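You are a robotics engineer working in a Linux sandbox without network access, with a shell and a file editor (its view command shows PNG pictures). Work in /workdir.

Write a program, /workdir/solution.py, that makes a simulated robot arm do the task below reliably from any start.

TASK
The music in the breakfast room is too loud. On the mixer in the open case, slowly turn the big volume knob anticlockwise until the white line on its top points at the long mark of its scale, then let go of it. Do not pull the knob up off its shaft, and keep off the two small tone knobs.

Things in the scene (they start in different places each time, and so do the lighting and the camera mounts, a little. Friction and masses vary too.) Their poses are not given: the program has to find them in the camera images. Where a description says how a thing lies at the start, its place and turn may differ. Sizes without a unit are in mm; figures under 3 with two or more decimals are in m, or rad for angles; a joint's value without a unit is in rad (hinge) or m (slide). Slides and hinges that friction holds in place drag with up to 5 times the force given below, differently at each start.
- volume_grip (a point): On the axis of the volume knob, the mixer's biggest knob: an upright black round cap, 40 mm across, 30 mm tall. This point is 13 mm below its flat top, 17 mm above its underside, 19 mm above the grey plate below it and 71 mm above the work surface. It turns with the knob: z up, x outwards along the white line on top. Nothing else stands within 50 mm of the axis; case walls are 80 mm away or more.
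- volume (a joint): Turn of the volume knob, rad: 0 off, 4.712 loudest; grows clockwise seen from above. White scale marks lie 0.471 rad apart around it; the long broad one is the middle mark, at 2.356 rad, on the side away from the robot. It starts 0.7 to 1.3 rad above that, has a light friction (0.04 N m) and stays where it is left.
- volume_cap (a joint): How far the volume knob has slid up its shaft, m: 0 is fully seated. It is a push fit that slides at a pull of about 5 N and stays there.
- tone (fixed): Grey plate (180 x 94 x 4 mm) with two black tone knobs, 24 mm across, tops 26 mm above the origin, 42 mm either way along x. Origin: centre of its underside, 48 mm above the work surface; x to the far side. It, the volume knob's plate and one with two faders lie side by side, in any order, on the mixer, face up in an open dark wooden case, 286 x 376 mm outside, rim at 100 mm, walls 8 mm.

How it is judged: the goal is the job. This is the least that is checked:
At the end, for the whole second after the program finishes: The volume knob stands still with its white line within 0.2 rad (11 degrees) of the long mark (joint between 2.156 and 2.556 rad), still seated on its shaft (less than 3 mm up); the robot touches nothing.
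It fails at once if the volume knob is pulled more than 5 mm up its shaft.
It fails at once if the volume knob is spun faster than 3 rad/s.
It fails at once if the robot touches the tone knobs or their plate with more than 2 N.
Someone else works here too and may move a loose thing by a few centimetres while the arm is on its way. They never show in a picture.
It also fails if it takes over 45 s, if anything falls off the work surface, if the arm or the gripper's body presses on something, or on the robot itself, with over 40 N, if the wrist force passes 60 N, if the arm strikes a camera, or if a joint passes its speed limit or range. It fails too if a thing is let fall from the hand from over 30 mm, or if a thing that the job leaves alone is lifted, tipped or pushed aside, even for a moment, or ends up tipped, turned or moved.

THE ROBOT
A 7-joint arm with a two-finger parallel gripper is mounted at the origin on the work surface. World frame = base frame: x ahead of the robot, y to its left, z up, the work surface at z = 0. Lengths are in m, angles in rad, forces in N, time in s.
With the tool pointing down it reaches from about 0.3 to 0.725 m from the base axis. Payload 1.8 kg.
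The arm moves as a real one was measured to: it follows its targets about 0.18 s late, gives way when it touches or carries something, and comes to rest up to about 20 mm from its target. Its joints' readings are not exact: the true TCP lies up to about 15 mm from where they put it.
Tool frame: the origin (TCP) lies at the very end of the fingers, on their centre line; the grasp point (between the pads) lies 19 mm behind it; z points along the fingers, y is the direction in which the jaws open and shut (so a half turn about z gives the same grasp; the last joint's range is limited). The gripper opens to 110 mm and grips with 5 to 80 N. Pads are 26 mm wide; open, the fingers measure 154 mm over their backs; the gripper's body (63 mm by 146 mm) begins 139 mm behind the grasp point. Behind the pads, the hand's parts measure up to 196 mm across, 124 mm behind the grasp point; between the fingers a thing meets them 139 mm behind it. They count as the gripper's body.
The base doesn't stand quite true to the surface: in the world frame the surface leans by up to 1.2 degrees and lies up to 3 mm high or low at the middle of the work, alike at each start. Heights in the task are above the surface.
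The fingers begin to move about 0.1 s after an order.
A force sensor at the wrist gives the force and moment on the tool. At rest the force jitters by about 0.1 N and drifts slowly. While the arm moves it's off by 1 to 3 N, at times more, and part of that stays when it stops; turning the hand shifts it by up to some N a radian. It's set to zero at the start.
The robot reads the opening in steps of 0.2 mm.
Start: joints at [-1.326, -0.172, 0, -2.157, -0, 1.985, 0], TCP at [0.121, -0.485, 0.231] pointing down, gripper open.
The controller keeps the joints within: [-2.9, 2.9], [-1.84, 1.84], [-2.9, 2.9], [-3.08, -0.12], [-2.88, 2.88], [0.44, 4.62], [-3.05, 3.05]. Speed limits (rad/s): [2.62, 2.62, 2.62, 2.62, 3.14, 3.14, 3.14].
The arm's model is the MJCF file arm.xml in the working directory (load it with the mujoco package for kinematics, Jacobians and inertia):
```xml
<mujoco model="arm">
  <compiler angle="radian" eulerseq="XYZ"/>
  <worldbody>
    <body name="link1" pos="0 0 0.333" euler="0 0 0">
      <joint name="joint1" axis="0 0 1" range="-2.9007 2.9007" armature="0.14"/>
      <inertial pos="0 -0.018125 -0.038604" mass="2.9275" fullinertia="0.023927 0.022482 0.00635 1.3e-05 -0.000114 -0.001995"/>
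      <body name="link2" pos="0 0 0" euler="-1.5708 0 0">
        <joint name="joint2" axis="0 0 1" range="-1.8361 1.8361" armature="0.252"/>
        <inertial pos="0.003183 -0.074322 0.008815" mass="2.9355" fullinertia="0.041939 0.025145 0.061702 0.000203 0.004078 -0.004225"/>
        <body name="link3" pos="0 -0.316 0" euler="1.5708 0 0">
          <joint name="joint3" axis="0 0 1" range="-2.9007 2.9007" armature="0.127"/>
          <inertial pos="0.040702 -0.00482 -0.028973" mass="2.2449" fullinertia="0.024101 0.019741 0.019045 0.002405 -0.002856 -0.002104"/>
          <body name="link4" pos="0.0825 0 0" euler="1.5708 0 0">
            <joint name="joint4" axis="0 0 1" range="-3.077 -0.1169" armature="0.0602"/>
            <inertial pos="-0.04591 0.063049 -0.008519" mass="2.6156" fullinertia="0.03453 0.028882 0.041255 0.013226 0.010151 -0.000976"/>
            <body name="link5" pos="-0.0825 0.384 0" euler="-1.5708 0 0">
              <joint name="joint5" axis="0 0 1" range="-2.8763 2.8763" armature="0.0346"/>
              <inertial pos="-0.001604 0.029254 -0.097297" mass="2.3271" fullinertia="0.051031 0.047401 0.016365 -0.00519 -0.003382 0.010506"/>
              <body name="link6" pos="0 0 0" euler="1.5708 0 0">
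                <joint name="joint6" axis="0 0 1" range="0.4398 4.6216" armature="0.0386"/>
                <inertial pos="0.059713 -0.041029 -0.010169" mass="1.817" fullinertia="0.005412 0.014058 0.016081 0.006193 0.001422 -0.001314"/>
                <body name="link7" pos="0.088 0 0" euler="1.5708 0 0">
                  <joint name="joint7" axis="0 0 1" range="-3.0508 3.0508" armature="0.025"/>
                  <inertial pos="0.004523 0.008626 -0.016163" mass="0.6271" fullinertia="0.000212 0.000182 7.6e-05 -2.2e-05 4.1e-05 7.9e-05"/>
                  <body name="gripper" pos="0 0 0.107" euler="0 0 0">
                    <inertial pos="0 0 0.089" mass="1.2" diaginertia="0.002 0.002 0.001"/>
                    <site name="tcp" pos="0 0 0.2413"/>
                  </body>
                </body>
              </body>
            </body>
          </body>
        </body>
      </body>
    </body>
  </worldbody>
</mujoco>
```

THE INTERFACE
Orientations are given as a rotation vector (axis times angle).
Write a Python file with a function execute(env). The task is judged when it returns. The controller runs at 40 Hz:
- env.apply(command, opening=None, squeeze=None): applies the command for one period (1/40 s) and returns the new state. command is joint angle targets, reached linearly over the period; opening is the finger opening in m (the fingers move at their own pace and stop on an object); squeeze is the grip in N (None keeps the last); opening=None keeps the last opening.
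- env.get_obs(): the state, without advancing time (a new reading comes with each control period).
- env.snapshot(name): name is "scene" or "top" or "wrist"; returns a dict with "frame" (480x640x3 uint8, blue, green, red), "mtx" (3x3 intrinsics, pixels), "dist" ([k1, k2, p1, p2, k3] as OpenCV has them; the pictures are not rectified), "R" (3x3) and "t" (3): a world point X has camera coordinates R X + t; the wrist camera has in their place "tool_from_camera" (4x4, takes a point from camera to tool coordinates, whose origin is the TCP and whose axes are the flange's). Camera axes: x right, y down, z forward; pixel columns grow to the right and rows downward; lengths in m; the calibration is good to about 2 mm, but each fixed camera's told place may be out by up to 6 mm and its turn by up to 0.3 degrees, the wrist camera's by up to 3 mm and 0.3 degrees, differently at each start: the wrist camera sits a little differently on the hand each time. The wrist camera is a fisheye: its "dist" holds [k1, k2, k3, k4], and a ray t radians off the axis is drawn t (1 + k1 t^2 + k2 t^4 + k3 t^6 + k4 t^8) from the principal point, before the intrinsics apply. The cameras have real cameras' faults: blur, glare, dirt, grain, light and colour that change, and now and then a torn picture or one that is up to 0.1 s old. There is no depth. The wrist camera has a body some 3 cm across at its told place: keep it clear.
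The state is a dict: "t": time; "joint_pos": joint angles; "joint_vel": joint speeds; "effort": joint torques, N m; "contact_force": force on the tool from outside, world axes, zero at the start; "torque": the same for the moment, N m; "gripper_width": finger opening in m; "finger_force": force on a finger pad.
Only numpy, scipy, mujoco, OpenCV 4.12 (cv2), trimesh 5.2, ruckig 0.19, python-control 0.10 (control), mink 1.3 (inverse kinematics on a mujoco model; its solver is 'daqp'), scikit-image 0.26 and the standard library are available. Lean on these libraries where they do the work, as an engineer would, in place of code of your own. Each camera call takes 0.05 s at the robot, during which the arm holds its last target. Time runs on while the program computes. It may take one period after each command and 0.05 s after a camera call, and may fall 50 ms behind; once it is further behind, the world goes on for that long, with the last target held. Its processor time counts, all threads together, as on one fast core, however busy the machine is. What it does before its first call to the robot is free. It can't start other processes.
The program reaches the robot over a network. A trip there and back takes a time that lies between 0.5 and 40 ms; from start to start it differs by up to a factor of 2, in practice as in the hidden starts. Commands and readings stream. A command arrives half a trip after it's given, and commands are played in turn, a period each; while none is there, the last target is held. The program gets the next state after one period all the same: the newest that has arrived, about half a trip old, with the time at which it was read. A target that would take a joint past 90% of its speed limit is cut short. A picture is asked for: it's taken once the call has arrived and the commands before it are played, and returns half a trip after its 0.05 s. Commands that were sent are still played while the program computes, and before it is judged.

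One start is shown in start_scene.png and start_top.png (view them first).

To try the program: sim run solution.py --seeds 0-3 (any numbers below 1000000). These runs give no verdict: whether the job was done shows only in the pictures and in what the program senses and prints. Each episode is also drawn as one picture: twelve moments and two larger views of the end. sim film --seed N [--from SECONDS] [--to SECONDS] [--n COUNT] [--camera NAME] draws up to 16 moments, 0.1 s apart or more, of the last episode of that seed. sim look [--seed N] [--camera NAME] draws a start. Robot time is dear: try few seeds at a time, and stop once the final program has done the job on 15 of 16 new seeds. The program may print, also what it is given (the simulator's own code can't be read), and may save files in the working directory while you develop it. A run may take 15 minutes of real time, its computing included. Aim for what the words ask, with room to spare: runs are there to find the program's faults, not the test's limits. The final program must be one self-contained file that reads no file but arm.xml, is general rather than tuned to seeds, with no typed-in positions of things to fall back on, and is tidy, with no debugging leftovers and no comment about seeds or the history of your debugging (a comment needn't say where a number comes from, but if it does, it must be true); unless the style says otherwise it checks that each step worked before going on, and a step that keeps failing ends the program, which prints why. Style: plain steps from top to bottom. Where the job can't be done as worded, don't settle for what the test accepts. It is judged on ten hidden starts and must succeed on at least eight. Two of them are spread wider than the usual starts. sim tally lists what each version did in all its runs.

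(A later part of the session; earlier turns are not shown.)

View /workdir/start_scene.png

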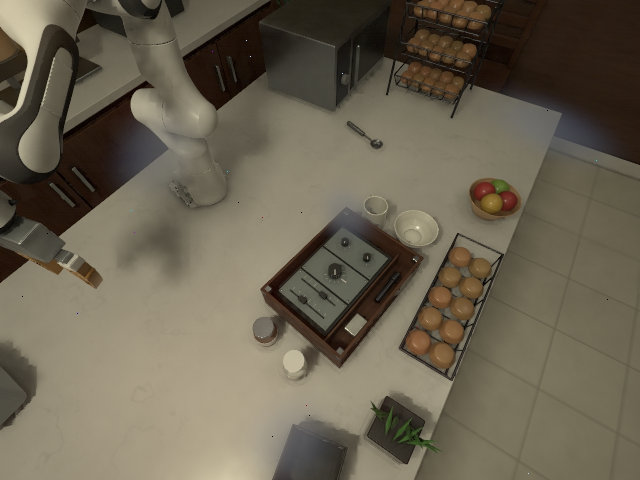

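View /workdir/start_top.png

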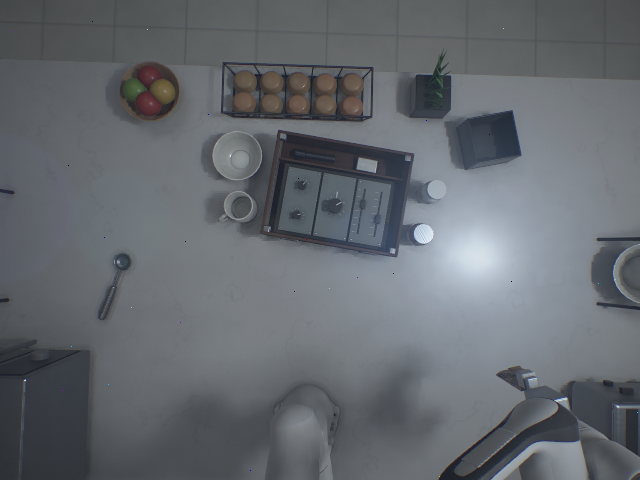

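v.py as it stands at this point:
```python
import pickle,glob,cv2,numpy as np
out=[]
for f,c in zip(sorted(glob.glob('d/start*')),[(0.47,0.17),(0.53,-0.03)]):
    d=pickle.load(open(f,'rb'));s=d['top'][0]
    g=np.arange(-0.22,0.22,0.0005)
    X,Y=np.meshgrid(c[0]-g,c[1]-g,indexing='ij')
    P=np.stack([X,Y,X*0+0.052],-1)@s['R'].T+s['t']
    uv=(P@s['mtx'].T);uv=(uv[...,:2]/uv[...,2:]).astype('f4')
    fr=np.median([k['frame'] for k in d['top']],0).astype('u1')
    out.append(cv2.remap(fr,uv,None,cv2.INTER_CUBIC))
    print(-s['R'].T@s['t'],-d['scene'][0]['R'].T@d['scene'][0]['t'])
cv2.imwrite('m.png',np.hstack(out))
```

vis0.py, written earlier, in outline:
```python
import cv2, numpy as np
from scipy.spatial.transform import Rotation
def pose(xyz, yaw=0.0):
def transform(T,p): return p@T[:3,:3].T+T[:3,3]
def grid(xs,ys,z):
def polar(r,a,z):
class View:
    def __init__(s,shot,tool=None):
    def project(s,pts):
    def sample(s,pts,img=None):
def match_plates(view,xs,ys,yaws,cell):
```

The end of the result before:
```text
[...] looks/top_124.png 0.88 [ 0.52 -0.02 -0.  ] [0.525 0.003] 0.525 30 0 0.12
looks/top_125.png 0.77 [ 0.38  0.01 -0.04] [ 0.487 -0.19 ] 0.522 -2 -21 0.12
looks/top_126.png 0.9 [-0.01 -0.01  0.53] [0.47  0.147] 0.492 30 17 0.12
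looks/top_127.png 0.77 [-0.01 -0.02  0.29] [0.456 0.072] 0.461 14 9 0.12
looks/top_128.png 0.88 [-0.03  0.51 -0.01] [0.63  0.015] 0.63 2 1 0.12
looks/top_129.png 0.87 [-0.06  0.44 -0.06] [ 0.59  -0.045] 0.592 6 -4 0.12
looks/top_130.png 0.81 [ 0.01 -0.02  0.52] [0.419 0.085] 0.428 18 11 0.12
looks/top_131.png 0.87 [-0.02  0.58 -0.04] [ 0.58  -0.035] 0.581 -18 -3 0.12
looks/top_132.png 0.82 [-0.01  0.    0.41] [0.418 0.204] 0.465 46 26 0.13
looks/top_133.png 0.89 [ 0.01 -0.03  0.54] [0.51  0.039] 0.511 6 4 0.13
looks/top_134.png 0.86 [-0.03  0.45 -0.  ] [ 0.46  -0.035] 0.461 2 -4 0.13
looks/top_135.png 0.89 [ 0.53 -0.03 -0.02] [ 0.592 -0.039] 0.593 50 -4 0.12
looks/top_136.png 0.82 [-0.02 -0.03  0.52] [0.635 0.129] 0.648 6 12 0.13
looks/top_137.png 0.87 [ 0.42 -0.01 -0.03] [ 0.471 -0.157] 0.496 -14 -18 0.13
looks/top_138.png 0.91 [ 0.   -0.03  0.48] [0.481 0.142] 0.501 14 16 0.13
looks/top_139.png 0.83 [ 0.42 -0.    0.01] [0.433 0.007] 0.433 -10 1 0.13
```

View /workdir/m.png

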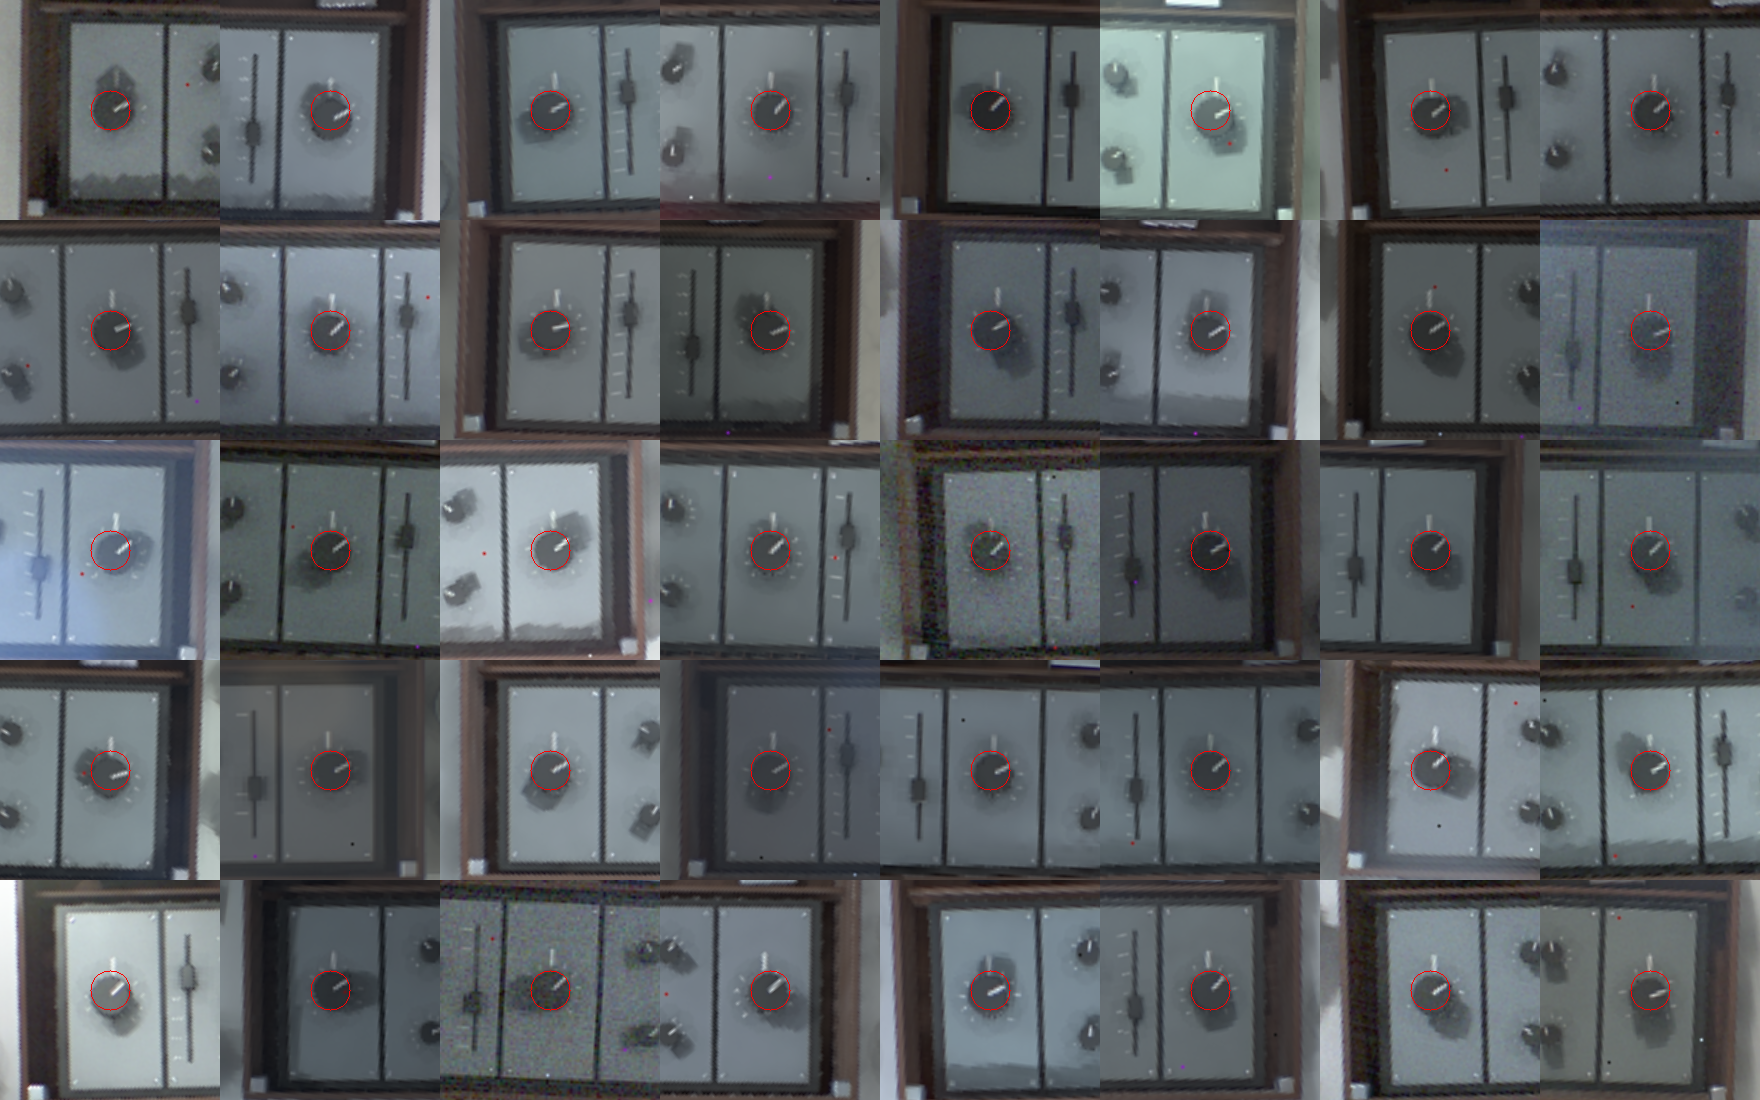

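```bash
cd /workdir; cat vis0.py > hover.py; cat >> hover.py <<'E'
import mujoco,pickle,time
def execute(env):
    m=mujoco.MjModel.from_xml_path("arm.xml");d=mujoco.MjData(m)
    def fk(q):
        d.qpos[:]=q;mujoco.mj_kinematics(m,d);mujoco.mj_comPos(m,d)
        T=np.eye(4);T[:3,:3]=d.site_xmat[0].reshape(3,3);T[:3,3]=d.site_xpos[0];return T
    def ik(G,q):
        q=q.copy();J=np.zeros((6,7))
        for _ in range(60):
            T=fk(q);e=np.r_[G[:3,3]-T[:3,3],Rotation.from_matrix(G[:3,:3]@T[:3,:3].T).as_rotvec()]
            if abs(e).max()<1e-6:break
            mujoco.mj_jacSite(m,d,J[:3],J[3:],0);J[:,2]=0
            s=np.linalg.pinv(J)@e;q+=s*min(1,0.3/abs(s).max())
        return q
    DOWN=np.diag([1.,-1,-1,1])
    top=env.snapshot("top");sc,dk,k,P=find_top(View(top));print(sc,dk,k,P[:3,3])
    log=[];shots=[]
    S=dict(q=np.array(env.get_obs()["joint_pos"]),b=np.zeros(7))
    def step(op=None):
        o=env.apply(S['q']+S['b'],opening=op);log.append((S['q'].copy(),S['b'].copy(),o));return o
    def move(G,T,op):
        q0=S['q'];q1=ik(G,q0)
        for s in np.linspace(0,1,int(T*40)):
            S['q']=q0+(q1-q0)*(10*s**3-15*s**4+6*s**5);step(op)
        for _ in range(20):o=step()
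        e0=fk(o['joint_pos'])[:3,3]-G[:3,3]
        for _ in range(50):
            o=step();S['b']=S['b']+0.05*(q1-o['joint_pos'])
        print((e0*1e3).round(1),((fk(o['joint_pos'])[:3,3]-G[:3,3])*1e3).round(1),np.round(o['contact_force'],2))
        for _ in range(2):
            s=env.snapshot("wrist");o=step();shots.append((s,fk(o['joint_pos']),o))
    move(P@pose([0,0,0.14],-0.5)@DOWN,3,0.07)
    move(P@pose([0,0,0.075],-0.5)@DOWN,1.2,0.07)
    move(P@pose([0,0,0.075],-1.0)@DOWN,1.2,0.04)
    move(P@pose([0,0,0.075],0.0)@DOWN,1.5,0.0)
    move(P@pose([0,0,0.075],0.5)@DOWN,1.2,0.07)
    pickle.dump(dict(top=top,P=P,k=k,log=log,shots=shots),open(f"d/hover_{int(P[0,3]*1e3)}_{int(P[1,3]*1e3)}.pkl","wb"))
E
sim run hover.py --seeds 1-2; sim run hover.py --seeds 116; cat > v.py <<'E'
import pickle,glob,cv2,numpy as np
R=[]
for f in sorted(glob.glob('d/hover*')):
    d=pickle.load(open(f,'rb'))
    R.append(np.hstack([cv2.resize(s[0]['frame'][130:400,200:480],None,fx=1.45,fy=1.45,interpolation=cv2.INTER_CUBIC) for s in d['shots'][::2]]))
cv2.imwrite('m.png',np.vstack(R))
E
python v.py
```

View /workdir/m.png

```text
seed 1: ran (19.14 s, 0.07 s of it while the program computed)
  peaks (forces smoothed over 0.04 s; joint_speed as a share of its limit): {'wrist_N': 1.09, 'joint_speed': 0.41}
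  printed:
    0.8349812 [-0.01256323  0.44921875  0.00111198] 0 [0.465 0.17  0.052]
    [-0.6 -0.3 -2.6] [-0.1 -0.2  0.2] [ 0.17  2.01 -0.14]
    [-3.5 -1.3  2.9] [-1.4 -0.5 -1. ] [-0.06  2.28  0.51]
    [ 1.2 -1.2 -0.7] [ 1.7  0.  -0.4] [0.82 1.61 0.  ]
    [ 1.   2.  -0.5] [ 0.8  1.9 -0.4] [-0.33  2.71  0.11]
    [ 0.2  1.2 -0.4] [ 0.2 -0.3 -0.1] [-1.19  2.55  0.11]
seed 2: ran (19.07 s, 0.09 s of it while the program computed)
  peaks (forces smoothed over 0.04 s; joint_speed as a share of its limit): {'wrist_N': 0.96, 'joint_speed': 0.39}
  printed:
    0.8831811 [-0.03511858  0.0022006   0.54282427] 1 [0.54919219 0.06702957 0.052     ]
    [-7.6 -2.4 -4.5] [-0.   0.  -0.2] [ 0.24 -0.13  0.05]
    [6.9 0.9 0.6] [ 0.3  0.  -0.1] [0.23 0.02 0.32]
    [-0.6  0.1  0.1] [-0.6  0.1  0.1] [-0.07 -0.05  0.27]
    [-0.2  0.8  0.2] [-0.2  0.9  0.2] [ 0.1   0.44 -0.32]
    [-0.2  0.4  0.2] [-0.1  0.4  0.2] [-0.24  0.56  0.16]
seed 1 drawn, picture: /workdir/pics/film_4_1.png
seed 2 drawn, picture: /workdir/pics/film_4_2.png
2 run
seed 116: ran (19.07 s, 0.08 s of it while the program computed)
  peaks (forces smoothed over 0.04 s; joint_speed as a share of its limit): {'wrist_N': 0.85, 'joint_speed': 0.39}
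  printed:
    0.6446402 [ 0.34174395 -0.05125284 -0.03280592] -1 [ 0.51736482 -0.00848078  0.052     ]
    [-2.4 -1.8 -1.2] [ 1.8  0.1 -2. ] [0.02 0.53 0.21]
    [-2.2  0.1  1.1] [-2.3  0.1 -0.6] [-0.2   0.93  0.55]
    [-2.3  0.3 -1. ] [ 1.1  0.2 -0.3] [-0.12  0.53  0.16]
    [ 1.2  0.7 -0.3] [ 1.2  0.7 -0.2] [-1.01  0.91  0.2 ]
    [ 1.2  0.7 -0.3] [ 1.2  0.7 -0.2] [-0.97  1.03  0.14]
seed 116 drawn, picture: /workdir/pics/film_5_116.png
1 run
```

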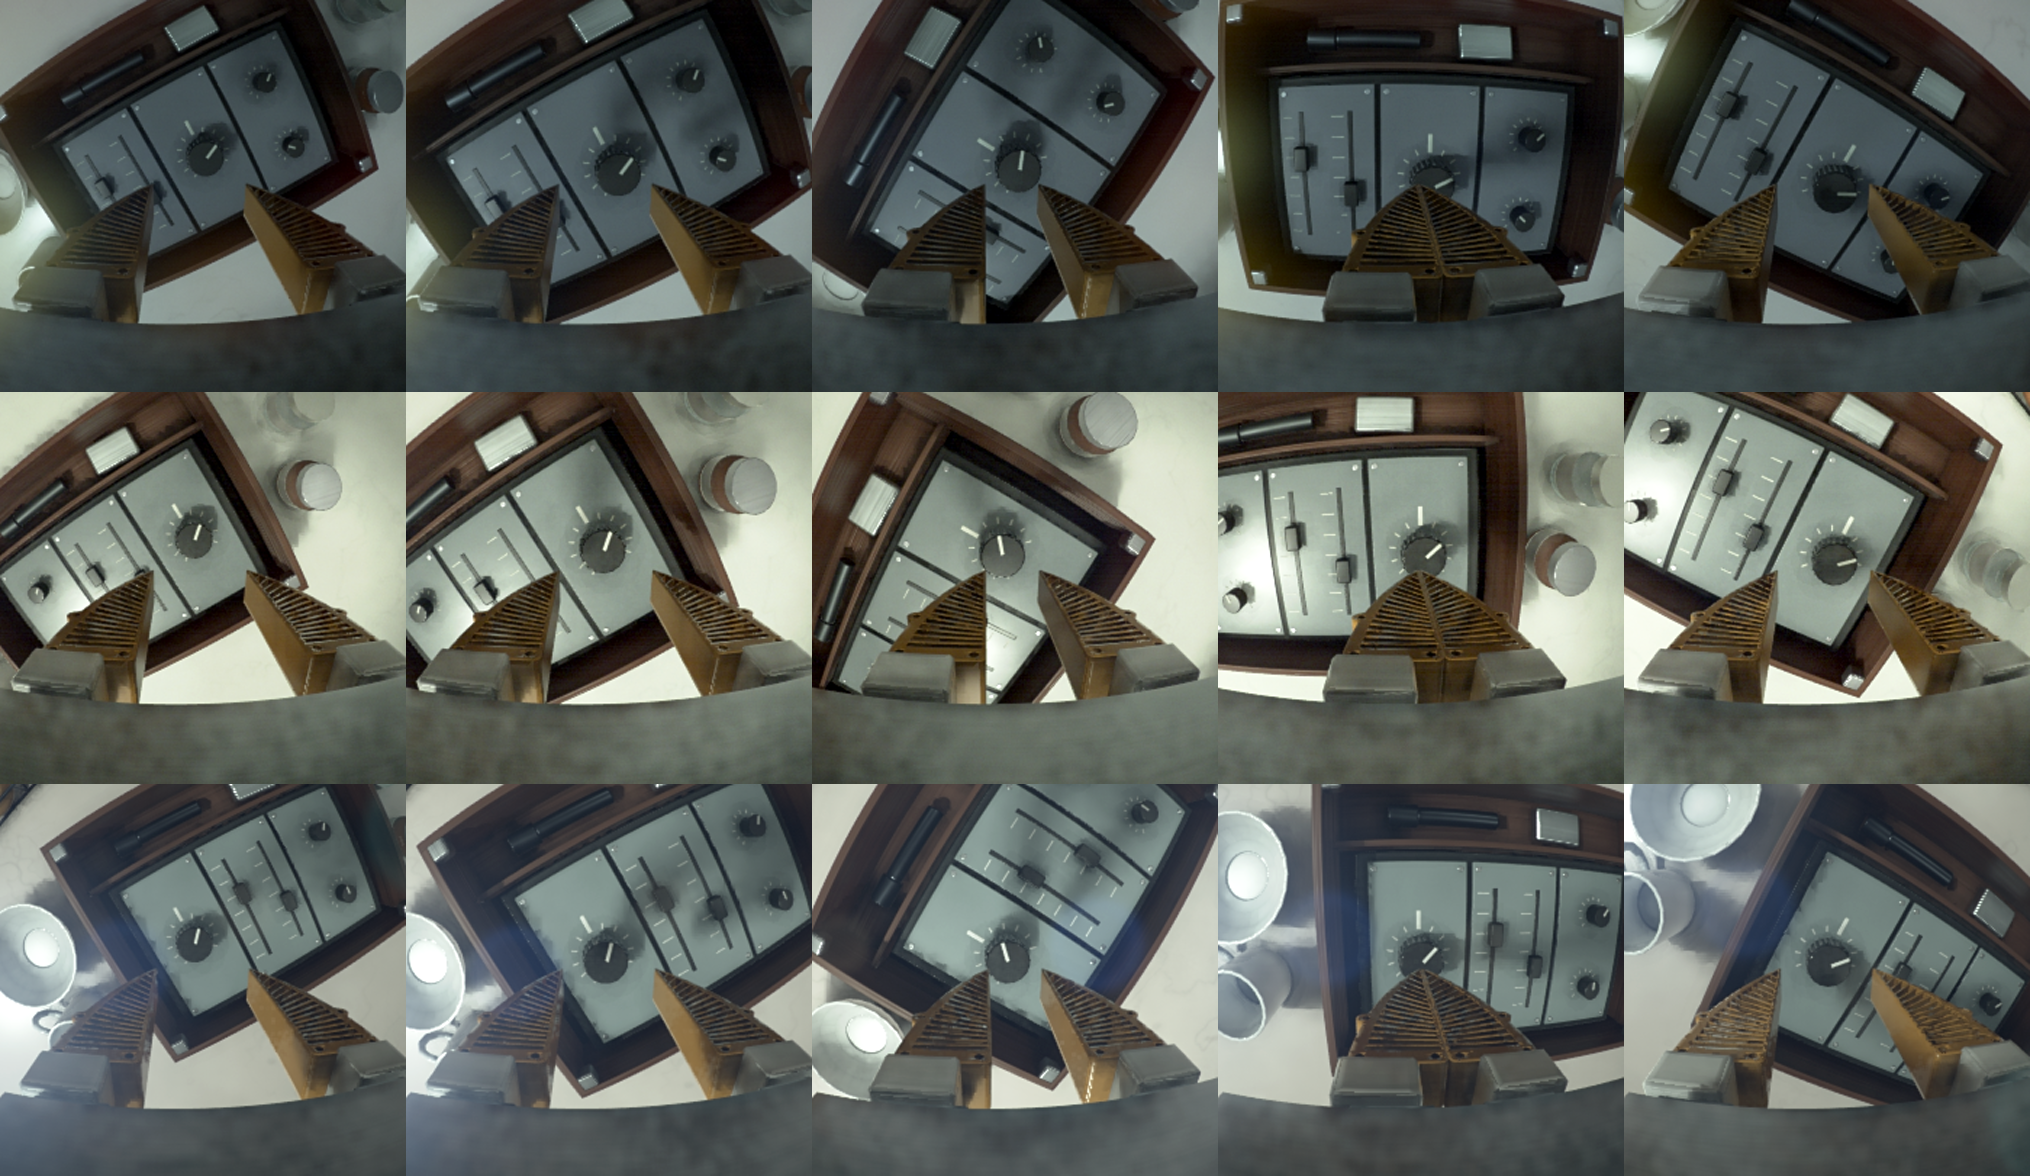

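```bash
cd /workdir; cat > t2.py <<'E'
from vis0 import *
from scipy.optimize import least_squares
import pickle,glob,time
np.set_printoptions(precision=2,suppress=True,linewidth=200)
def outline(k):
    P,N,I=[],[],[]
    for j in(-1,0,1):
        c=(j-k)*PLATE_PITCH
        for s in(-1,1):
            for x in np.linspace(-.075,.075,21):P.append([x,c+s*.047,0]);N.append([0,s,0]);I.append(j-k)
            for y in np.linspace(-.032,.032,11):P.append([s*.09,c+y,0]);N.append([s,0,0]);I.append(j-k)
    return np.array(P),np.array(N,float),np.array(I)
def fit(v,T,k,free=False):
    P,N,I=outline(k);A=np.cross(N,[0,0,1]);g=np.exp(v.grey)
    for w in(.010,.005,.003):
        s=np.arange(-w,w+1e-6,.00025)
        prof=sum(v.sample(transform(T,(P+a*A)[:,None]+N[:,None]*s[:,None]),g) for a in(-.002,-.001,0,.001,.002))
        from scipy.ndimage import gaussian_filter1d as G
        gr=-G(prof,3,axis=1,order=1,mode='nearest');off=s[gr.argmax(1)]
        Q=transform(T,P+N*off[:,None]);C=np.linalg.inv(v.cam)[:3,3]
        def mk(x):
            D=np.eye(4);D[:3,:3]=Rotation.from_rotvec(x[3:6]).as_matrix();D[:3,3]=x[:3];return T@D
        def res(x):
            Ti=np.linalg.inv(mk(x));q=transform(Ti,Q);c=transform(Ti,C)
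            h=c+(q-c)*(c[2]/(c[2]-q[:,2]))[:,None]
            return ((h-P)*N).sum(1)-x[6]-(x[7]*I*N[:,1] if free else 0)
        r=least_squares(res,np.zeros(8),loss='cauchy',f_scale=w/6,x_scale=[.001]*3+[.01]*3+[.001]*2,gtol=None,max_nfev=25)
        T=mk(r.x)
    return T,(abs(r.fun)<.001).mean(),r.x[6:]*1e3,np.median(abs(r.fun))*1e3
R=[]
for f in sorted(glob.glob('d/hover*')):
    d=pickle.load(open(f,'rb'));row=[];print(f)
    for i,(s,tool,o) in enumerate(d['shots']):
        v=View(s,tool);t=time.process_time()
        if i==0:
            B=d['P']@pose([0,-d['k']*.1,0]);g=np.arange(-.27,.27,.003);y=np.arctan2(B[1,0],B[0,0])
            sc,T=match_plates(v,B[0,3]+g,B[1,3]+g,y+np.radians(np.arange(-10,11,2)),.003);T=T@pose([0,d['k']*.1,0]);print(sc,T[:3,3]*1e3)
        T,inl,b,med=fit(v,T,d['k'])
        print(T[:3,3]*1e3,Rotation.from_matrix(T[:3,:3]).as_euler('zyx',degrees=True),round(inl,2),b,round(med,2),round(time.process_time()-t,2),fit(v,T,d['k'],True)[2])
        g=-np.arange(-.055,.055,.00025)
        if i in(2,8):
          for z in(0,KNOB_H):
            im=v.sample(transform(T,grid(g,g,z)),v.frame);cv2.circle(im,(220,220),80,(0,0,255));cv2.drawMarker(im,(220,220),(0,0,255),0,440);row.append(im)
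    R.append(np.hstack(row))
cv2.imwrite('m.png',np.vstack(R))
E
OMP_NUM_THREADS=1 python t2.py; python -c "import matplotlib"
```

View /workdir/m.png

```bash
cd /workdir; python -c "
import pickle,glob,numpy as np
np.set_printoptions(precision=1,suppress=True,linewidth=200)
d=pickle.load(open(sorted(glob.glob('d/hover*'))[1],'rb'))
for q,b,o in d['log'][115:560:5]: print(round(o['t'],2),(o['joint_pos']-q)*1e3,(q+b-o['joint_pos'])*1e3,o['contact_force'],round(o['gripper_width'],4))
"
```

```text
d/hover_464_170.pkl
0.77005297 [477. 161.  52.]
[476.06 159.61  56.72] [50.01 -1.32  0.91] 0.94 [0.03 0.  ] 0.07 0.08 [0.24 0.4 ]
[476.13 159.61  56.71] [50.01 -1.38  0.97] 0.94 [0.04 0.  ] 0.04 0.03 [0.2  0.35]
[476.18 160.07  57.17] [50.07 -1.27  0.87] 0.9 [-0.03  0.  ] 0.04 0.03 [0.04 0.12]
[475.97 159.97  56.93] [50.09 -1.26  0.85] 0.9 [0. 0.] 0.02 0.03 [0.1  0.22]
[475.99 160.78  57.01] [50.04 -1.22  0.97] 0.88 [-0.11  0.  ] 0.13 0.03 [0.04 0.23]
[476.04 160.79  57.04] [50.06 -1.21  0.95] 0.88 [-0.11  0.  ] 0.12 0.03 [0.12 0.36]
[475.14 158.5   56.63] [50.08 -1.32  0.8 ] 0.85 [0.06 0.  ] 0.21 0.03 [0.32 0.52]
[475.34 158.48  56.69] [50.07 -1.3   0.85] 0.87 [0.07 0.  ] 0.2 0.03 [0.19 0.28]
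[476.01 157.46  56.39] [50.04 -1.39  0.77] 0.86 [0.15 0.  ] 0.12 0.03 [ 0.16 -0.03]
[476.02 157.52  56.54] [50.07 -1.45  0.7 ] 0.85 [0.12 0.  ] 0.13 0.03 [0.23 0.18]
d/hover_517_-8.pkl
0.68054503 [535.79 -13.81  52.  ]
[535.58 -14.96  55.41] [12.72 -1.55  0.1 ] 0.86 [-0.22  0.  ] 0.12 0.07 [-0.28 -0.14]
[535.5  -14.95  55.48] [12.68 -1.61  0.11] 0.85 [-0.23  0.  ] 0.14 0.03 [-0.11  0.22]
[534.37 -14.27  54.86] [12.69 -1.55  0.21] 0.8 [-0.24  0.  ] 0.14 0.03 [-0.19  0.12]
[534.31 -14.31  55.26] [12.67 -1.78  0.19] 0.79 [-0.23  0.  ] 0.21 0.03 [-0.21  0.02]
[534.23 -15.51  54.98] [12.7  -1.36  0.29] 0.7 [-0.25  0.  ] 0.22 0.03 [-0.01  0.51]
[534.17 -15.54  54.95] [12.69 -1.38  0.27] 0.7 [-0.24  0.  ] 0.24 0.03 [-0.03  0.42]
[534.21 -12.99  55.28] [12.77 -1.34  0.13] 0.92 [-0.3  0. ] 0.22 0.03 [-0.31 -0.03]
[534.23 -12.97  55.24] [12.76 -1.37  0.15] 0.91 [-0.28  0.  ] 0.23 0.03 [-0.36 -0.13]
[533.3  -11.98  55.09] [12.73 -1.5   0.19] 0.93 [-0.2  0. ] 0.17 0.03 [-0.32 -0.25]
[533.3  -11.98  55.12] [12.73 -1.48  0.19] 0.94 [-0.21  0.  ] 0.19 0.03 [-0.35 -0.25]
d/hover_549_67.pkl
0.8505736 [548.79  64.81  52.  ]
[550.84  63.26  54.09] [-12.87  -1.31   0.14] 1.0 [0.2 0. ] 0.06 0.07 [0.23 0.06]
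[550.91  63.22  54.14] [-12.89  -1.3    0.15] 1.0 [0.19 0.  ] 0.07 0.03 [0.2 0. ]
[549.69  63.62  54.88] [-12.84  -1.26   0.29] 0.95 [0.14 0.  ] 0.13 0.03 [0.21 0.12]
[549.78  63.66  54.55] [-12.83  -1.28   0.25] 0.95 [0.14 0.  ] 0.13 0.03 [0.18 0.03]
[550.91  65.18  54.9 ] [-12.87  -1.37   0.35] 0.96 [0.08 0.  ] 0.13 0.03 [0.24 0.32]
[550.85  65.17  54.94] [-12.85  -1.37   0.37] 0.96 [0.06 0.  ] 0.09 0.03 [0.23 0.32]
[550.18  61.92  53.49] [-12.89  -1.14   0.01] 0.86 [0.23 0.  ] 0.22 0.03 [0.42 0.34]
[550.2   61.86  53.41] [-12.9   -1.14   0.02] 0.87 [0.23 0.  ] 0.2 0.03 [0.4  0.33]
[550.77  60.41  53.8 ] [-12.87  -1.27   0.08] 0.77 [0.28 0.  ] 0.23 0.03 [ 0.06 -0.47]
[550.78  60.5   54.1 ] [-12.83  -1.32   0.12] 0.79 [0.23 0.  ] 0.17 0.03 [ 0.12 -0.24]
```

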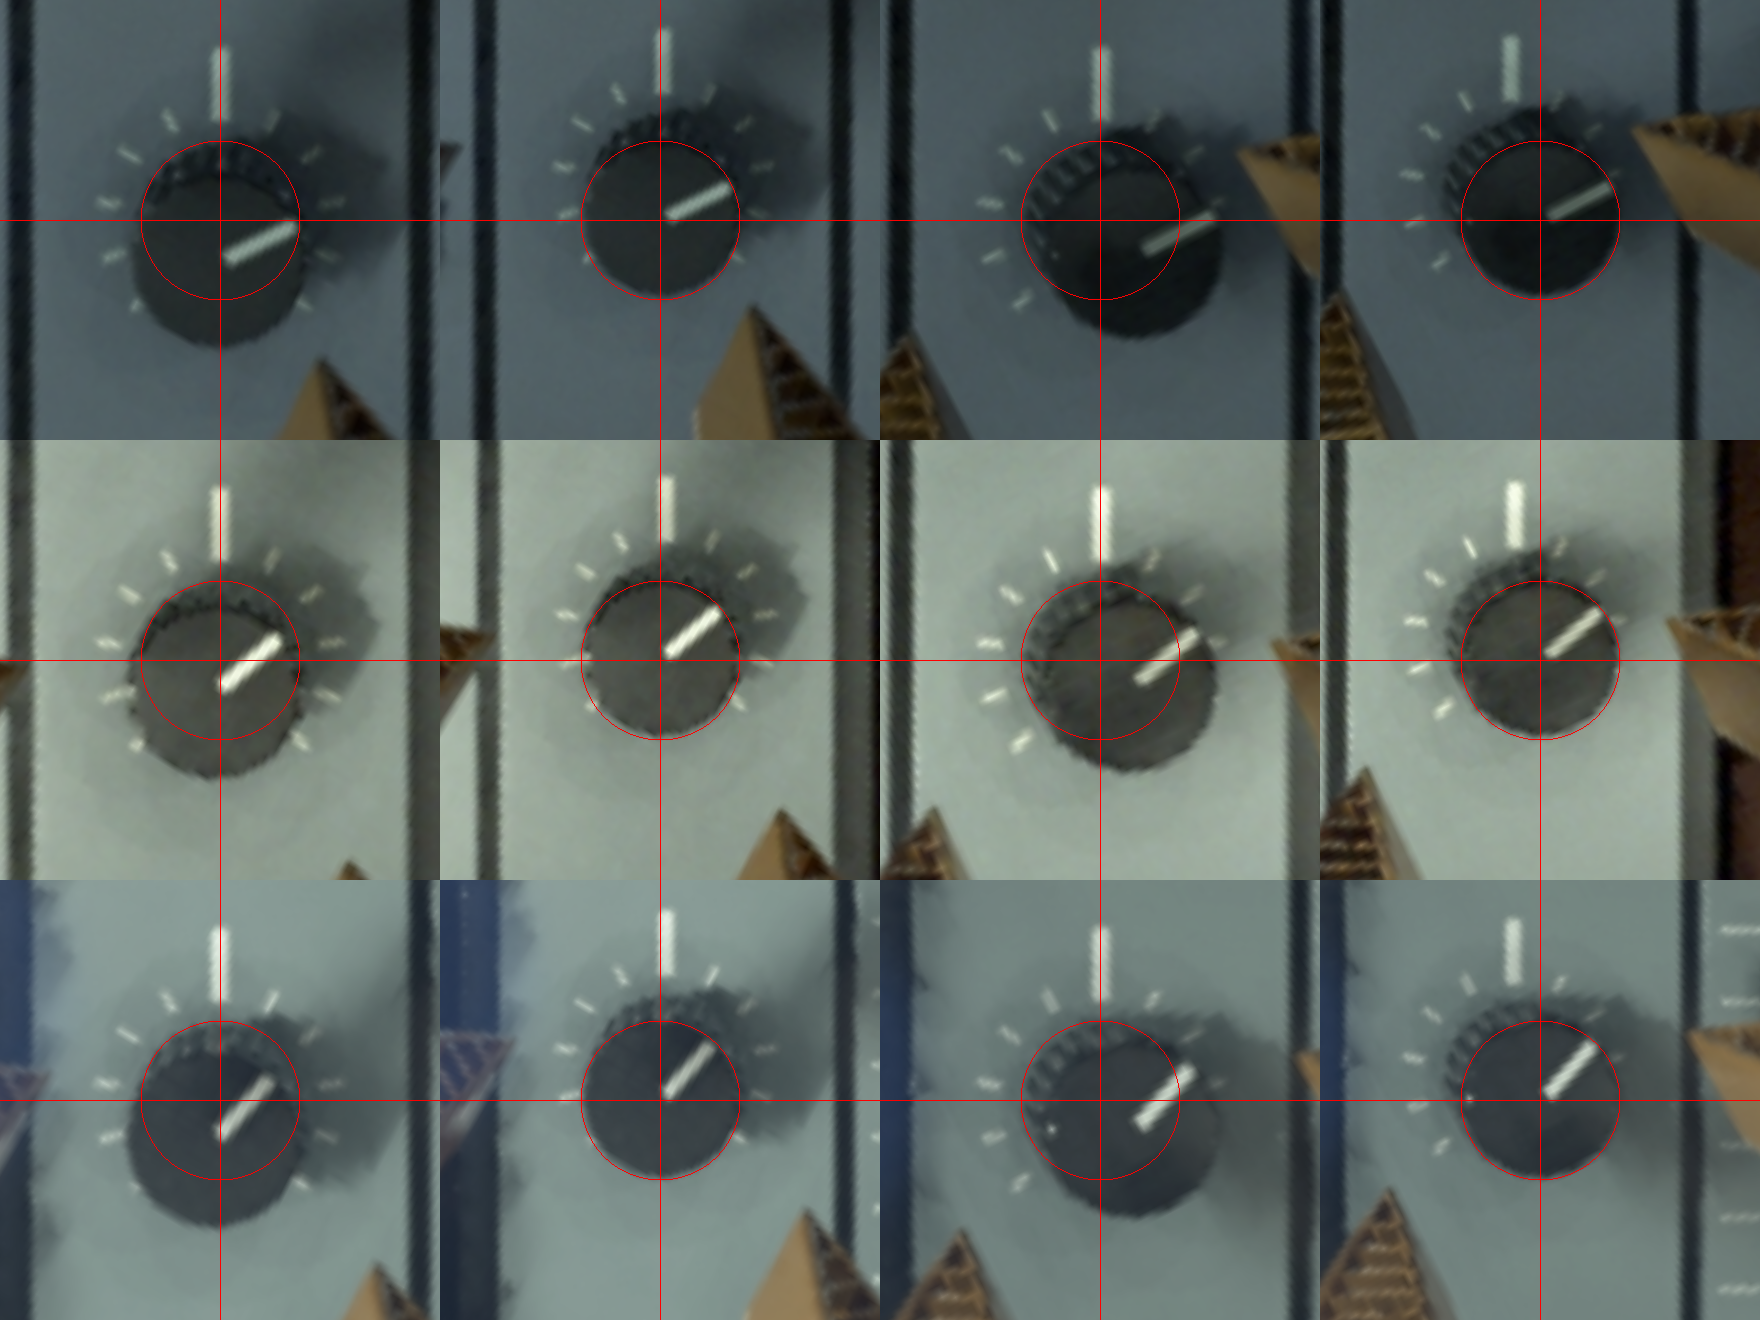

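```text
3.03 [-15.1  10.1   5.7  12.8   0.  -20.  -19.4] [ 15.1 -10.1  -5.7 -12.8  -0.   20.   19.4] [ 0.1  1.7 -0. ] 0.0699
3.16 [ -9.7  10.4   5.7  12.8   0.  -19.7 -19.5] [  9.7 -10.4  -5.7 -12.8  -0.   19.7  19.5] [-0.3  1.3  0.1] 0.0699
3.28 [ -9.2  10.5   5.7  12.8   0.  -19.6 -19.5] [  9.2 -10.5  -5.7 -12.8  -0.   19.6  19.5] [-0.5  0.5  0.3] 0.0699
3.41 [ -9.2  10.5   5.7  12.8  -0.  -19.6 -19.5] [  9.2 -10.5  -5.7 -12.8   0.   19.6  19.5] [-0.4  0.2  0.1] 0.0699
3.53 [ -9.2  10.5   5.7  12.8   0.  -19.6 -19.5] [  9.2 -10.5  -5.7 -12.8  -0.   19.6  19.5] [-0.4  0.7  0.2] 0.0699
3.66 [ -9.2  10.4   5.7  12.8   0.  -19.6 -19.5] [  9.2 -10.4  -5.7 -12.8  -0.   19.6  19.5] [-0.3  0.6  0.1] 0.0699
3.78 [ -9.2  10.4   5.7  12.8   0.  -19.3 -19.5] [ 11.5 -13.   -7.1 -16.   -0.   24.2  24.4] [-0.2  0.6  0.2] 0.0699
3.91 [ -9.2  10.4   5.7  12.6   0.  -16.7 -18.8] [ 13.8 -15.6  -8.5 -19.   -0.   26.2  28.5] [-0.2  1.  -0.1] 0.0699
4.03 [ -9.2  10.5   5.7  11.8   0.  -12.5 -15.6] [ 16.1 -18.3 -10.  -21.3  -0.   25.8  29.7] [-0.7  0.6  0.3] 0.0699
4.16 [ -8.7  10.4   5.7  10.6   0.   -8.6 -11.6] [ 17.8 -20.9 -11.4 -22.9  -0.   24.6  29.3] [-0.4  0.5 -0.1] 0.0699
4.28 [-7.5 10.4  5.7  9.4  0.  -5.5 -7.6] [ 18.7 -23.5 -12.8 -24.2  -0.   23.3  27.8] [-0.1  0.5  0.1] 0.0699
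4.41 [-6.2 10.5  5.7  8.4  0.  -3.3 -4.3] [ 19.1 -26.1 -14.2 -25.5  -0.   22.3  26. ] [-0.4  0.5  0.3] 0.0699
4.53 [-5.2 10.4  5.7  7.9 -0.  -1.9 -2. ] [ 19.6 -28.7 -15.7 -27.   -0.   21.6  24.5] [-0.1  1.   0.4] 0.0699
4.66 [-4.2 10.4  5.1  7.6  0.  -1.1 -0.7] [ 19.8 -31.3 -16.5 -28.7  -0.   21.2  23.6] [-0.2  0.5  0.1] 0.0699
4.78 [-3.1 10.4  3.8  7.5  0.  -0.7 -0.3] [ 19.7 -33.9 -16.3 -30.4  -0.   20.9  23.3] [-0.5  0.7  0.3] 0.0699
4.97 [-1.8 10.4  2.   7.4  0.  -0.3 -0.2] [ 19.1 -36.5 -15.3 -32.2  -0.   20.7  23.3] [-0.2  0.9  0.3] 0.0699
5.14 [-1.3  9.8  1.2  7.2 -0.  -0.6 -0.1] [ 18.5 -35.9 -14.5 -32.   -0.   20.9  23.2] [-0.1  0.7  0.2] 0.0699
5.27 [-1.2  6.7  1.2  9.9 -0.  -6.1 -0.1] [ 18.5 -32.8 -14.5 -34.8  -0.   26.5  23.2] [-0.1  0.5  0.1] 0.0699
5.39 [ -1.2  -0.5   1.2  16.2   0.  -18.3  -0. ] [ 18.4 -25.6 -14.5 -41.   -0.   38.7  23.1] [-0.3  0.6  0.7] 0.0699
5.52 [ -1.2 -12.1   1.2  21.4   0.  -32.   -0. ] [ 18.4 -14.  -14.5 -46.2  -0.   52.4  23.1] [-0.4  0.7  1. ] 0.0699
5.64 [ -1.2 -26.3   1.1  21.2  -0.  -42.   -0. ] [ 18.4   0.2 -14.4 -46.   -0.   62.4  23.1] [-0.9  1.3  1. ] 0.0699
5.77 [ -1.1 -36.4   1.1  16.8  -0.  -44.8  -0. ] [ 18.4  10.3 -14.5 -41.6  -0.   65.2  23.1] [-1.1  0.8  0.7] 0.0699
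5.89 [ -1.1 -37.2   1.1  10.6  -0.  -38.8   0. ] [ 18.3  11.1 -14.4 -35.4  -0.   59.2  23. ] [-1.4  0.7 -0.2] 0.0699
6.02 [ -1.1 -30.1   1.1   3.2   0.  -26.1   0. ] [ 18.3   4.  -14.5 -28.   -0.   46.5  23.1] [-0.7  0.7 -0.7] 0.0699
6.14 [ -1.1 -20.    1.1  -4.1   0.  -11.2   0. ] [ 18.3  -6.1 -14.5 -20.7  -0.   31.6  23. ] [-0.6  0.9  0.2] 0.0699
6.27 [ -1.1 -12.2   1.1  -9.   -0.   -0.7  -0. ] [ 18.3 -13.9 -14.4 -15.8  -0.   21.1  23.1] [-0.6  1.4 -0.2] 0.0699
6.39 [ -1.1 -10.    1.1  -9.8   0.    1.7   0. ] [ 18.3 -16.1 -14.4 -15.   -0.   18.6  23. ] [-0.5  0.7  0.2] 0.0699
6.52 [ -1.1 -10.    1.1  -9.8   0.    2.4   0. ] [ 18.3 -16.1 -14.4 -15.   -0.   18.   23. ] [-0.1  0.9 -0. ] 0.0699
6.64 [ -1.1 -10.    1.1  -9.8  -0.    2.5  -0. ] [ 18.3 -16.1 -14.4 -15.   -0.   17.9  23.1] [-0.1  0.7  0.1] 0.0699
6.77 [ -1.1 -10.    1.1  -9.8  -0.    2.6   0. ] [ 18.3 -16.1 -14.4 -15.   -0.   17.8  23.1] [-0.   1.   0.2] 0.0699
6.89 [ -1.1 -10.    1.1  -9.8   0.    2.6   0. ] [ 18.6 -13.6 -14.7 -12.5  -0.   17.2  23. ] [-0.2  0.6  0.2] 0.0699
7.02 [ -1.  -10.    1.   -9.8   0.    2.6   0. ] [ 18.7 -11.1 -14.8 -10.1  -0.   16.5  23. ] [-0.2  0.9  0.3] 0.0699
7.14 [ -0.7 -10.    0.7  -9.8   0.    2.6   0. ] [ 18.7  -8.6 -14.8  -7.6  -0.   15.9  23. ] [-0.3  0.9  0.3] 0.0699
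7.27 [ -0.4 -10.    0.5  -9.9   0.    2.6   0. ] [ 18.6  -6.1 -14.7  -5.1  -0.   15.3  23. ] [-0.1  0.9  0.1] 0.0699
7.39 [ -0.3 -10.    0.3  -9.8   0.    2.5   0. ] [ 18.5  -3.6 -14.7  -2.7  -0.1  14.6  23. ] [-0.3  0.8  0.3] 0.0699
7.52 [-0.2 -9.9  0.2 -9.8 -0.   2.6  0. ] [ 18.5  -1.2 -14.6  -0.3  -0.   14.   23. ] [-0.4  0.6  0.3] 0.0699
7.64 [-0.1 -9.3  0.1 -9.8  0.   2.6  0. ] [ 18.4   0.7 -14.6   2.2  -0.1  13.3  23. ] [-0.3  0.9  0.4] 0.0699
7.77 [-0.  -8.3  0.  -9.8 -0.   3.2  0. ] [ 18.4   1.8 -14.5   4.7  -0.   12.   23. ] [-0.4  1.3  0.4] 0.0699
7.89 [-0.  -7.1  0.  -9.8  0.   3.9  0. ] [ 18.4   2.6 -14.5   7.1  -0.   10.4  23. ] [-0.3  1.   0.5] 0.0699
8.07 [ 0.  -5.8  0.  -9.8  0.   4.7  0.1] [ 18.3   3.  -14.5   9.6  -0.1   8.6  23. ] [-0.3  0.5  0. ] 0.0699
8.25 [-0.  -5.5  0.  -9.8  0.   5.  -1.2] [ 18.4   2.7 -14.5   9.6  -0.1   8.3  24.2] [-0.2  0.7  0.3] 0.0699
8.38 [ -0.   -5.5   0.   -9.8   0.    5.  -17.6] [ 18.4   2.7 -14.5   9.6  -0.1   8.3  40.7] [-0.3  0.7  0.4] 0.0446
8.5 [  0.   -5.5  -0.   -9.8  -0.    5.  -53.1] [ 18.4   2.7 -14.4   9.6  -0.    8.3  76.2] [0.1 0.3 0.4] 0.0404
8.62 [  0.1  -5.5  -0.1  -9.8   0.    5.  -93.8] [ 18.2   2.7 -14.4   9.6  -0.1   8.3 116.8] [-0.4  0.8  0.5] 0.04
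8.75 [   0.5   -5.5   -0.1   -9.8    0.     5.  -124.7] [ 17.9   2.7 -14.4   9.6  -0.1   8.3 147.7] [-1.1  0.1  1. ] 0.04
8.88 [   0.9   -5.5   -0.1   -9.8    0.     5.  -135.8] [ 17.4   2.7 -14.4   9.6  -0.1   8.3 158.9] [0.1 1.  0.5] 0.04
9.0 [   1.3   -5.5   -0.1   -9.8    0.     5.  -123.8] [ 17.    2.7 -14.4   9.6  -0.1   8.3 146.8] [0.1 1.9 0.7] 0.04
9.12 [  1.5  -5.5  -0.1  -9.8   0.    5.  -92.1] [ 16.8   2.7 -14.4   9.6  -0.1   8.3 115.1] [-0.3  0.8  0.8] 0.04
9.25 [  1.6  -5.5  -0.1  -9.8   0.    5.  -50.9] [ 16.8   2.7 -14.4   9.6  -0.1   8.3  73.9] [-0.3  0.4  0. ] 0.04
9.38 [  1.5  -5.5  -0.2  -9.8  -0.    5.  -17.6] [ 16.8   2.7 -14.3   9.6  -0.    8.2  40.6] [0.3 0.1 0.1] 0.04
9.5 [ 1.5 -5.5 -0.5 -9.8  0.   5.  -4.6] [ 16.8   2.7 -14.    9.6  -0.1   8.3  27.6] [-0.3  0.3  0.2] 0.04
9.62 [ 1.5 -5.5 -0.9 -9.8  0.   5.  -1.1] [ 16.8   2.7 -13.6   9.6  -0.1   8.3  24.1] [-0.1  0.2 -0.1] 0.04
9.75 [ 1.5 -5.5 -1.1 -9.8  0.   5.  -0.2] [ 16.8   2.7 -13.4   9.6  -0.1   8.3  23.2] [ 0.   0.6 -0. ] 0.04
9.88 [ 1.5 -5.5 -1.1 -9.8  0.   5.   0.1] [ 16.8   2.7 -13.4   9.6  -0.1   8.3  22.9] [-0.   0.4  0.1] 0.04
10.0 [ 1.5 -5.5 -1.1 -9.8 -0.   5.   0.2] [ 16.5   4.1 -13.1  12.   -0.    7.   22.8] [0.  0.5 0.1] 0.04
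10.12 [ 1.5 -5.5 -1.1 -9.8  0.   5.   0.3] [ 16.    5.4 -12.8  14.4  -0.1   5.8  22.6] [0.1 0.5 0.6] 0.04
10.25 [ 1.5 -5.1 -1.1 -8.9  0.   5.   0.3] [ 15.7   6.4 -12.5  15.9  -0.1   4.5  22.6] [-0.   0.9  0.2] 0.04
10.38 [ 1.5 -4.2 -1.1 -7.1 -0.   5.   0.3] [ 15.3   6.6 -12.3  16.2  -0.    3.3  22.5] [ 0.3  0.4 -0.2] 0.04
10.5 [ 1.5 -2.9 -1.1 -5.3 -0.   5.   0.3] [ 14.9   6.3 -12.   16.   -0.    2.   22.4] [0.  0.4 0.5] 0.04
10.62 [ 1.5 -1.6 -1.1 -3.6  0.   5.   0.3] [ 14.5   5.6 -11.7  15.4  -0.1   0.8  22.4] [-0.2  0.6  0.2] 0.04
10.75 [ 1.6 -0.5 -1.1 -2.4  0.   5.   0.3] [ 14.1   4.8 -11.4  15.   -0.1  -0.5  22.3] [-0.2  0.8  0.3] 0.04
10.88 [ 1.5  0.2 -1.1 -1.6  0.   5.   0.3] [ 13.7   4.1 -11.2  14.7  -0.1  -1.7  22.2] [-0.2  0.6  0.1] 0.04
11.0 [ 1.5  0.5 -1.1 -1.2  0.   5.   0.3] [ 13.3   3.7 -10.9  14.7  -0.1  -3.   22.2] [-0.1  0.5  0.1] 0.04
11.18 [ 1.5  0.6 -1.1 -1.   0.   5.   0.3] [ 13.    3.5 -10.6  14.8  -0.1  -4.3  22.1] [-0.4  0.1 -0.3] 0.04
11.36 [ 1.5  0.6 -1.1 -1.   0.   5.   1.5] [ 13.    3.5 -10.6  14.7  -0.1  -4.3  20.9] [0.  0.2 0.3] 0.04
11.48 [ 1.5  0.6 -1.1 -1.  -0.   5.  20.4] [ 13.    3.5 -10.6  14.7  -0.1  -4.2   1.9] [-0.4  0.3  0.2] 0.0086
11.61 [ 1.6  0.6 -1.1 -1.   0.   5.  74.9] [ 12.9   3.5 -10.6  14.7  -0.1  -4.2 -52.6] [-0.1  0.4  0. ] 0.0006
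11.73 [  2.3   0.6  -1.1  -1.    0.    5.  143.5] [  12.2    3.5  -10.6   14.7   -0.1   -4.2 -121.2] [-0.6  0.7 -0.8] 0.0004
11.86 [  2.6   0.6  -1.1  -1.    0.    5.  199.7] [  11.9    3.5  -10.6   14.7   -0.1   -4.3 -177.3] [ 0.4  0.3 -0. ] 0.0004
11.98 [  2.6   0.6  -1.1  -1.    0.    5.  239.2] [  11.9    3.5  -10.6   14.7   -0.1   -4.2 -216.8] [-0.   0.5  0.6] 0.0004
12.11 [  2.6   0.6  -1.1  -0.9   0.    5.  256.7] [  11.9    3.5  -10.6   14.7   -0.1   -4.2 -234.3] [-0.9  0.8 -0.5] 0.0004
12.23 [  2.6   0.6  -1.1  -0.9   0.    5.  249.7] [  11.9    3.5  -10.6   14.7   -0.1   -4.2 -227.3] [1.5 1.  0.3] 0.0004
12.36 [  2.6   0.6  -1.1  -0.9   0.    5.  219.4] [  11.9    3.5  -10.6   14.6   -0.1   -4.3 -197.1] [-0.3 -0.3  0.2] 0.0004
12.48 [  2.6   0.6  -1.1  -0.9   0.    5.  171.8] [  11.9    3.5  -10.6   14.6   -0.1   -4.3 -149.4] [-1.1  0.2  0.9] 0.0004
12.61 [  2.5   0.6  -1.1  -0.9   0.    5.  116.9] [ 12.    3.5 -10.6  14.6  -0.1  -4.2 -94.5] [0.2 0.8 0.6] 0.0004
12.73 [ 2.6  0.6 -1.1 -0.9  0.   5.  69.6] [ 12.    3.5 -10.6  14.7  -0.1  -4.2 -47.2] [-1.1  1.4 -0.3] 0.0004
12.86 [ 2.6  0.6 -1.1 -0.9 -0.   5.  45.9] [ 11.9   3.5 -10.6  14.6  -0.1  -4.2 -23.5] [-0.7  1.1  0.1] 0.0004
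12.98 [ 2.6  0.6 -1.1 -0.9 -0.   5.  38.8] [ 11.9   3.5 -10.6  14.6  -0.1  -4.2 -16.4] [-0.9  0.8  0.2] 0.0004
13.11 [ 2.6  0.6 -1.1 -0.9  0.   5.  36.9] [ 11.9   3.5 -10.6  14.7  -0.1  -4.3 -14.5] [-1.   1.1  0.1] 0.0004
13.23 [ 2.6  0.6 -1.1 -0.9  0.   5.  36.3] [ 11.9   3.5 -10.6  14.6  -0.1  -4.2 -13.9] [-0.9  0.8  0.1] 0.0004
13.36 [ 2.6  0.6 -1.1 -0.9  0.   5.  36.1] [ 11.5   3.4 -10.5  14.8  -0.1  -5.  -19.2] [-1.1  0.9  0.2] 0.0004
13.48 [ 2.6  0.6 -1.1 -0.9  0.   5.  32.6] [ 10.9   3.3 -10.2  15.   -0.1  -6.2 -24.4] [-0.9  1.   0.3] 0.0004
13.61 [ 2.6  0.6 -1.1 -0.9  0.   5.  25.5] [ 10.3   3.1  -9.9  15.2  -0.1  -7.5 -24.8] [-0.4  0.4  0.2] 0.0004
13.73 [ 2.6  0.6 -1.1 -0.9 -0.   5.  18.2] [  9.6   3.   -9.6  15.4  -0.1  -8.8 -23.2] [-1.1  1.1  0.1] 0.0004
13.86 [ 2.6  0.6 -1.1 -0.9  0.   5.  12.2] [  9.    2.8  -9.3  15.6  -0.1 -10.  -21.1] [-1.   1.  -0.1] 0.0004
13.98 [ 2.6  0.6 -1.1 -0.9  0.   5.   7.8] [  8.4   2.7  -9.   15.9  -0.1 -11.2 -19.2] [-1.1  1.1  0.4] 0.0004
14.11 [ 2.6  0.6 -1.1 -0.9  0.   5.   4.8] [  7.7   2.5  -8.8  16.1  -0.1 -12.5 -17.8] [-0.7  1.1  0.2] 0.0004
14.23 [ 2.6  0.6 -1.1 -0.9  0.   5.   2.9] [  7.1   2.3  -8.5  16.3  -0.1 -13.8 -16.9] [-1.3  0.9  0.3] 0.0004
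14.36 [ 2.6  0.6 -1.1 -0.9  0.   5.   1.8] [  6.4   2.2  -8.2  16.5  -0.1 -15.  -16.4] [-1.1  0.8  0.2] 0.0004
```

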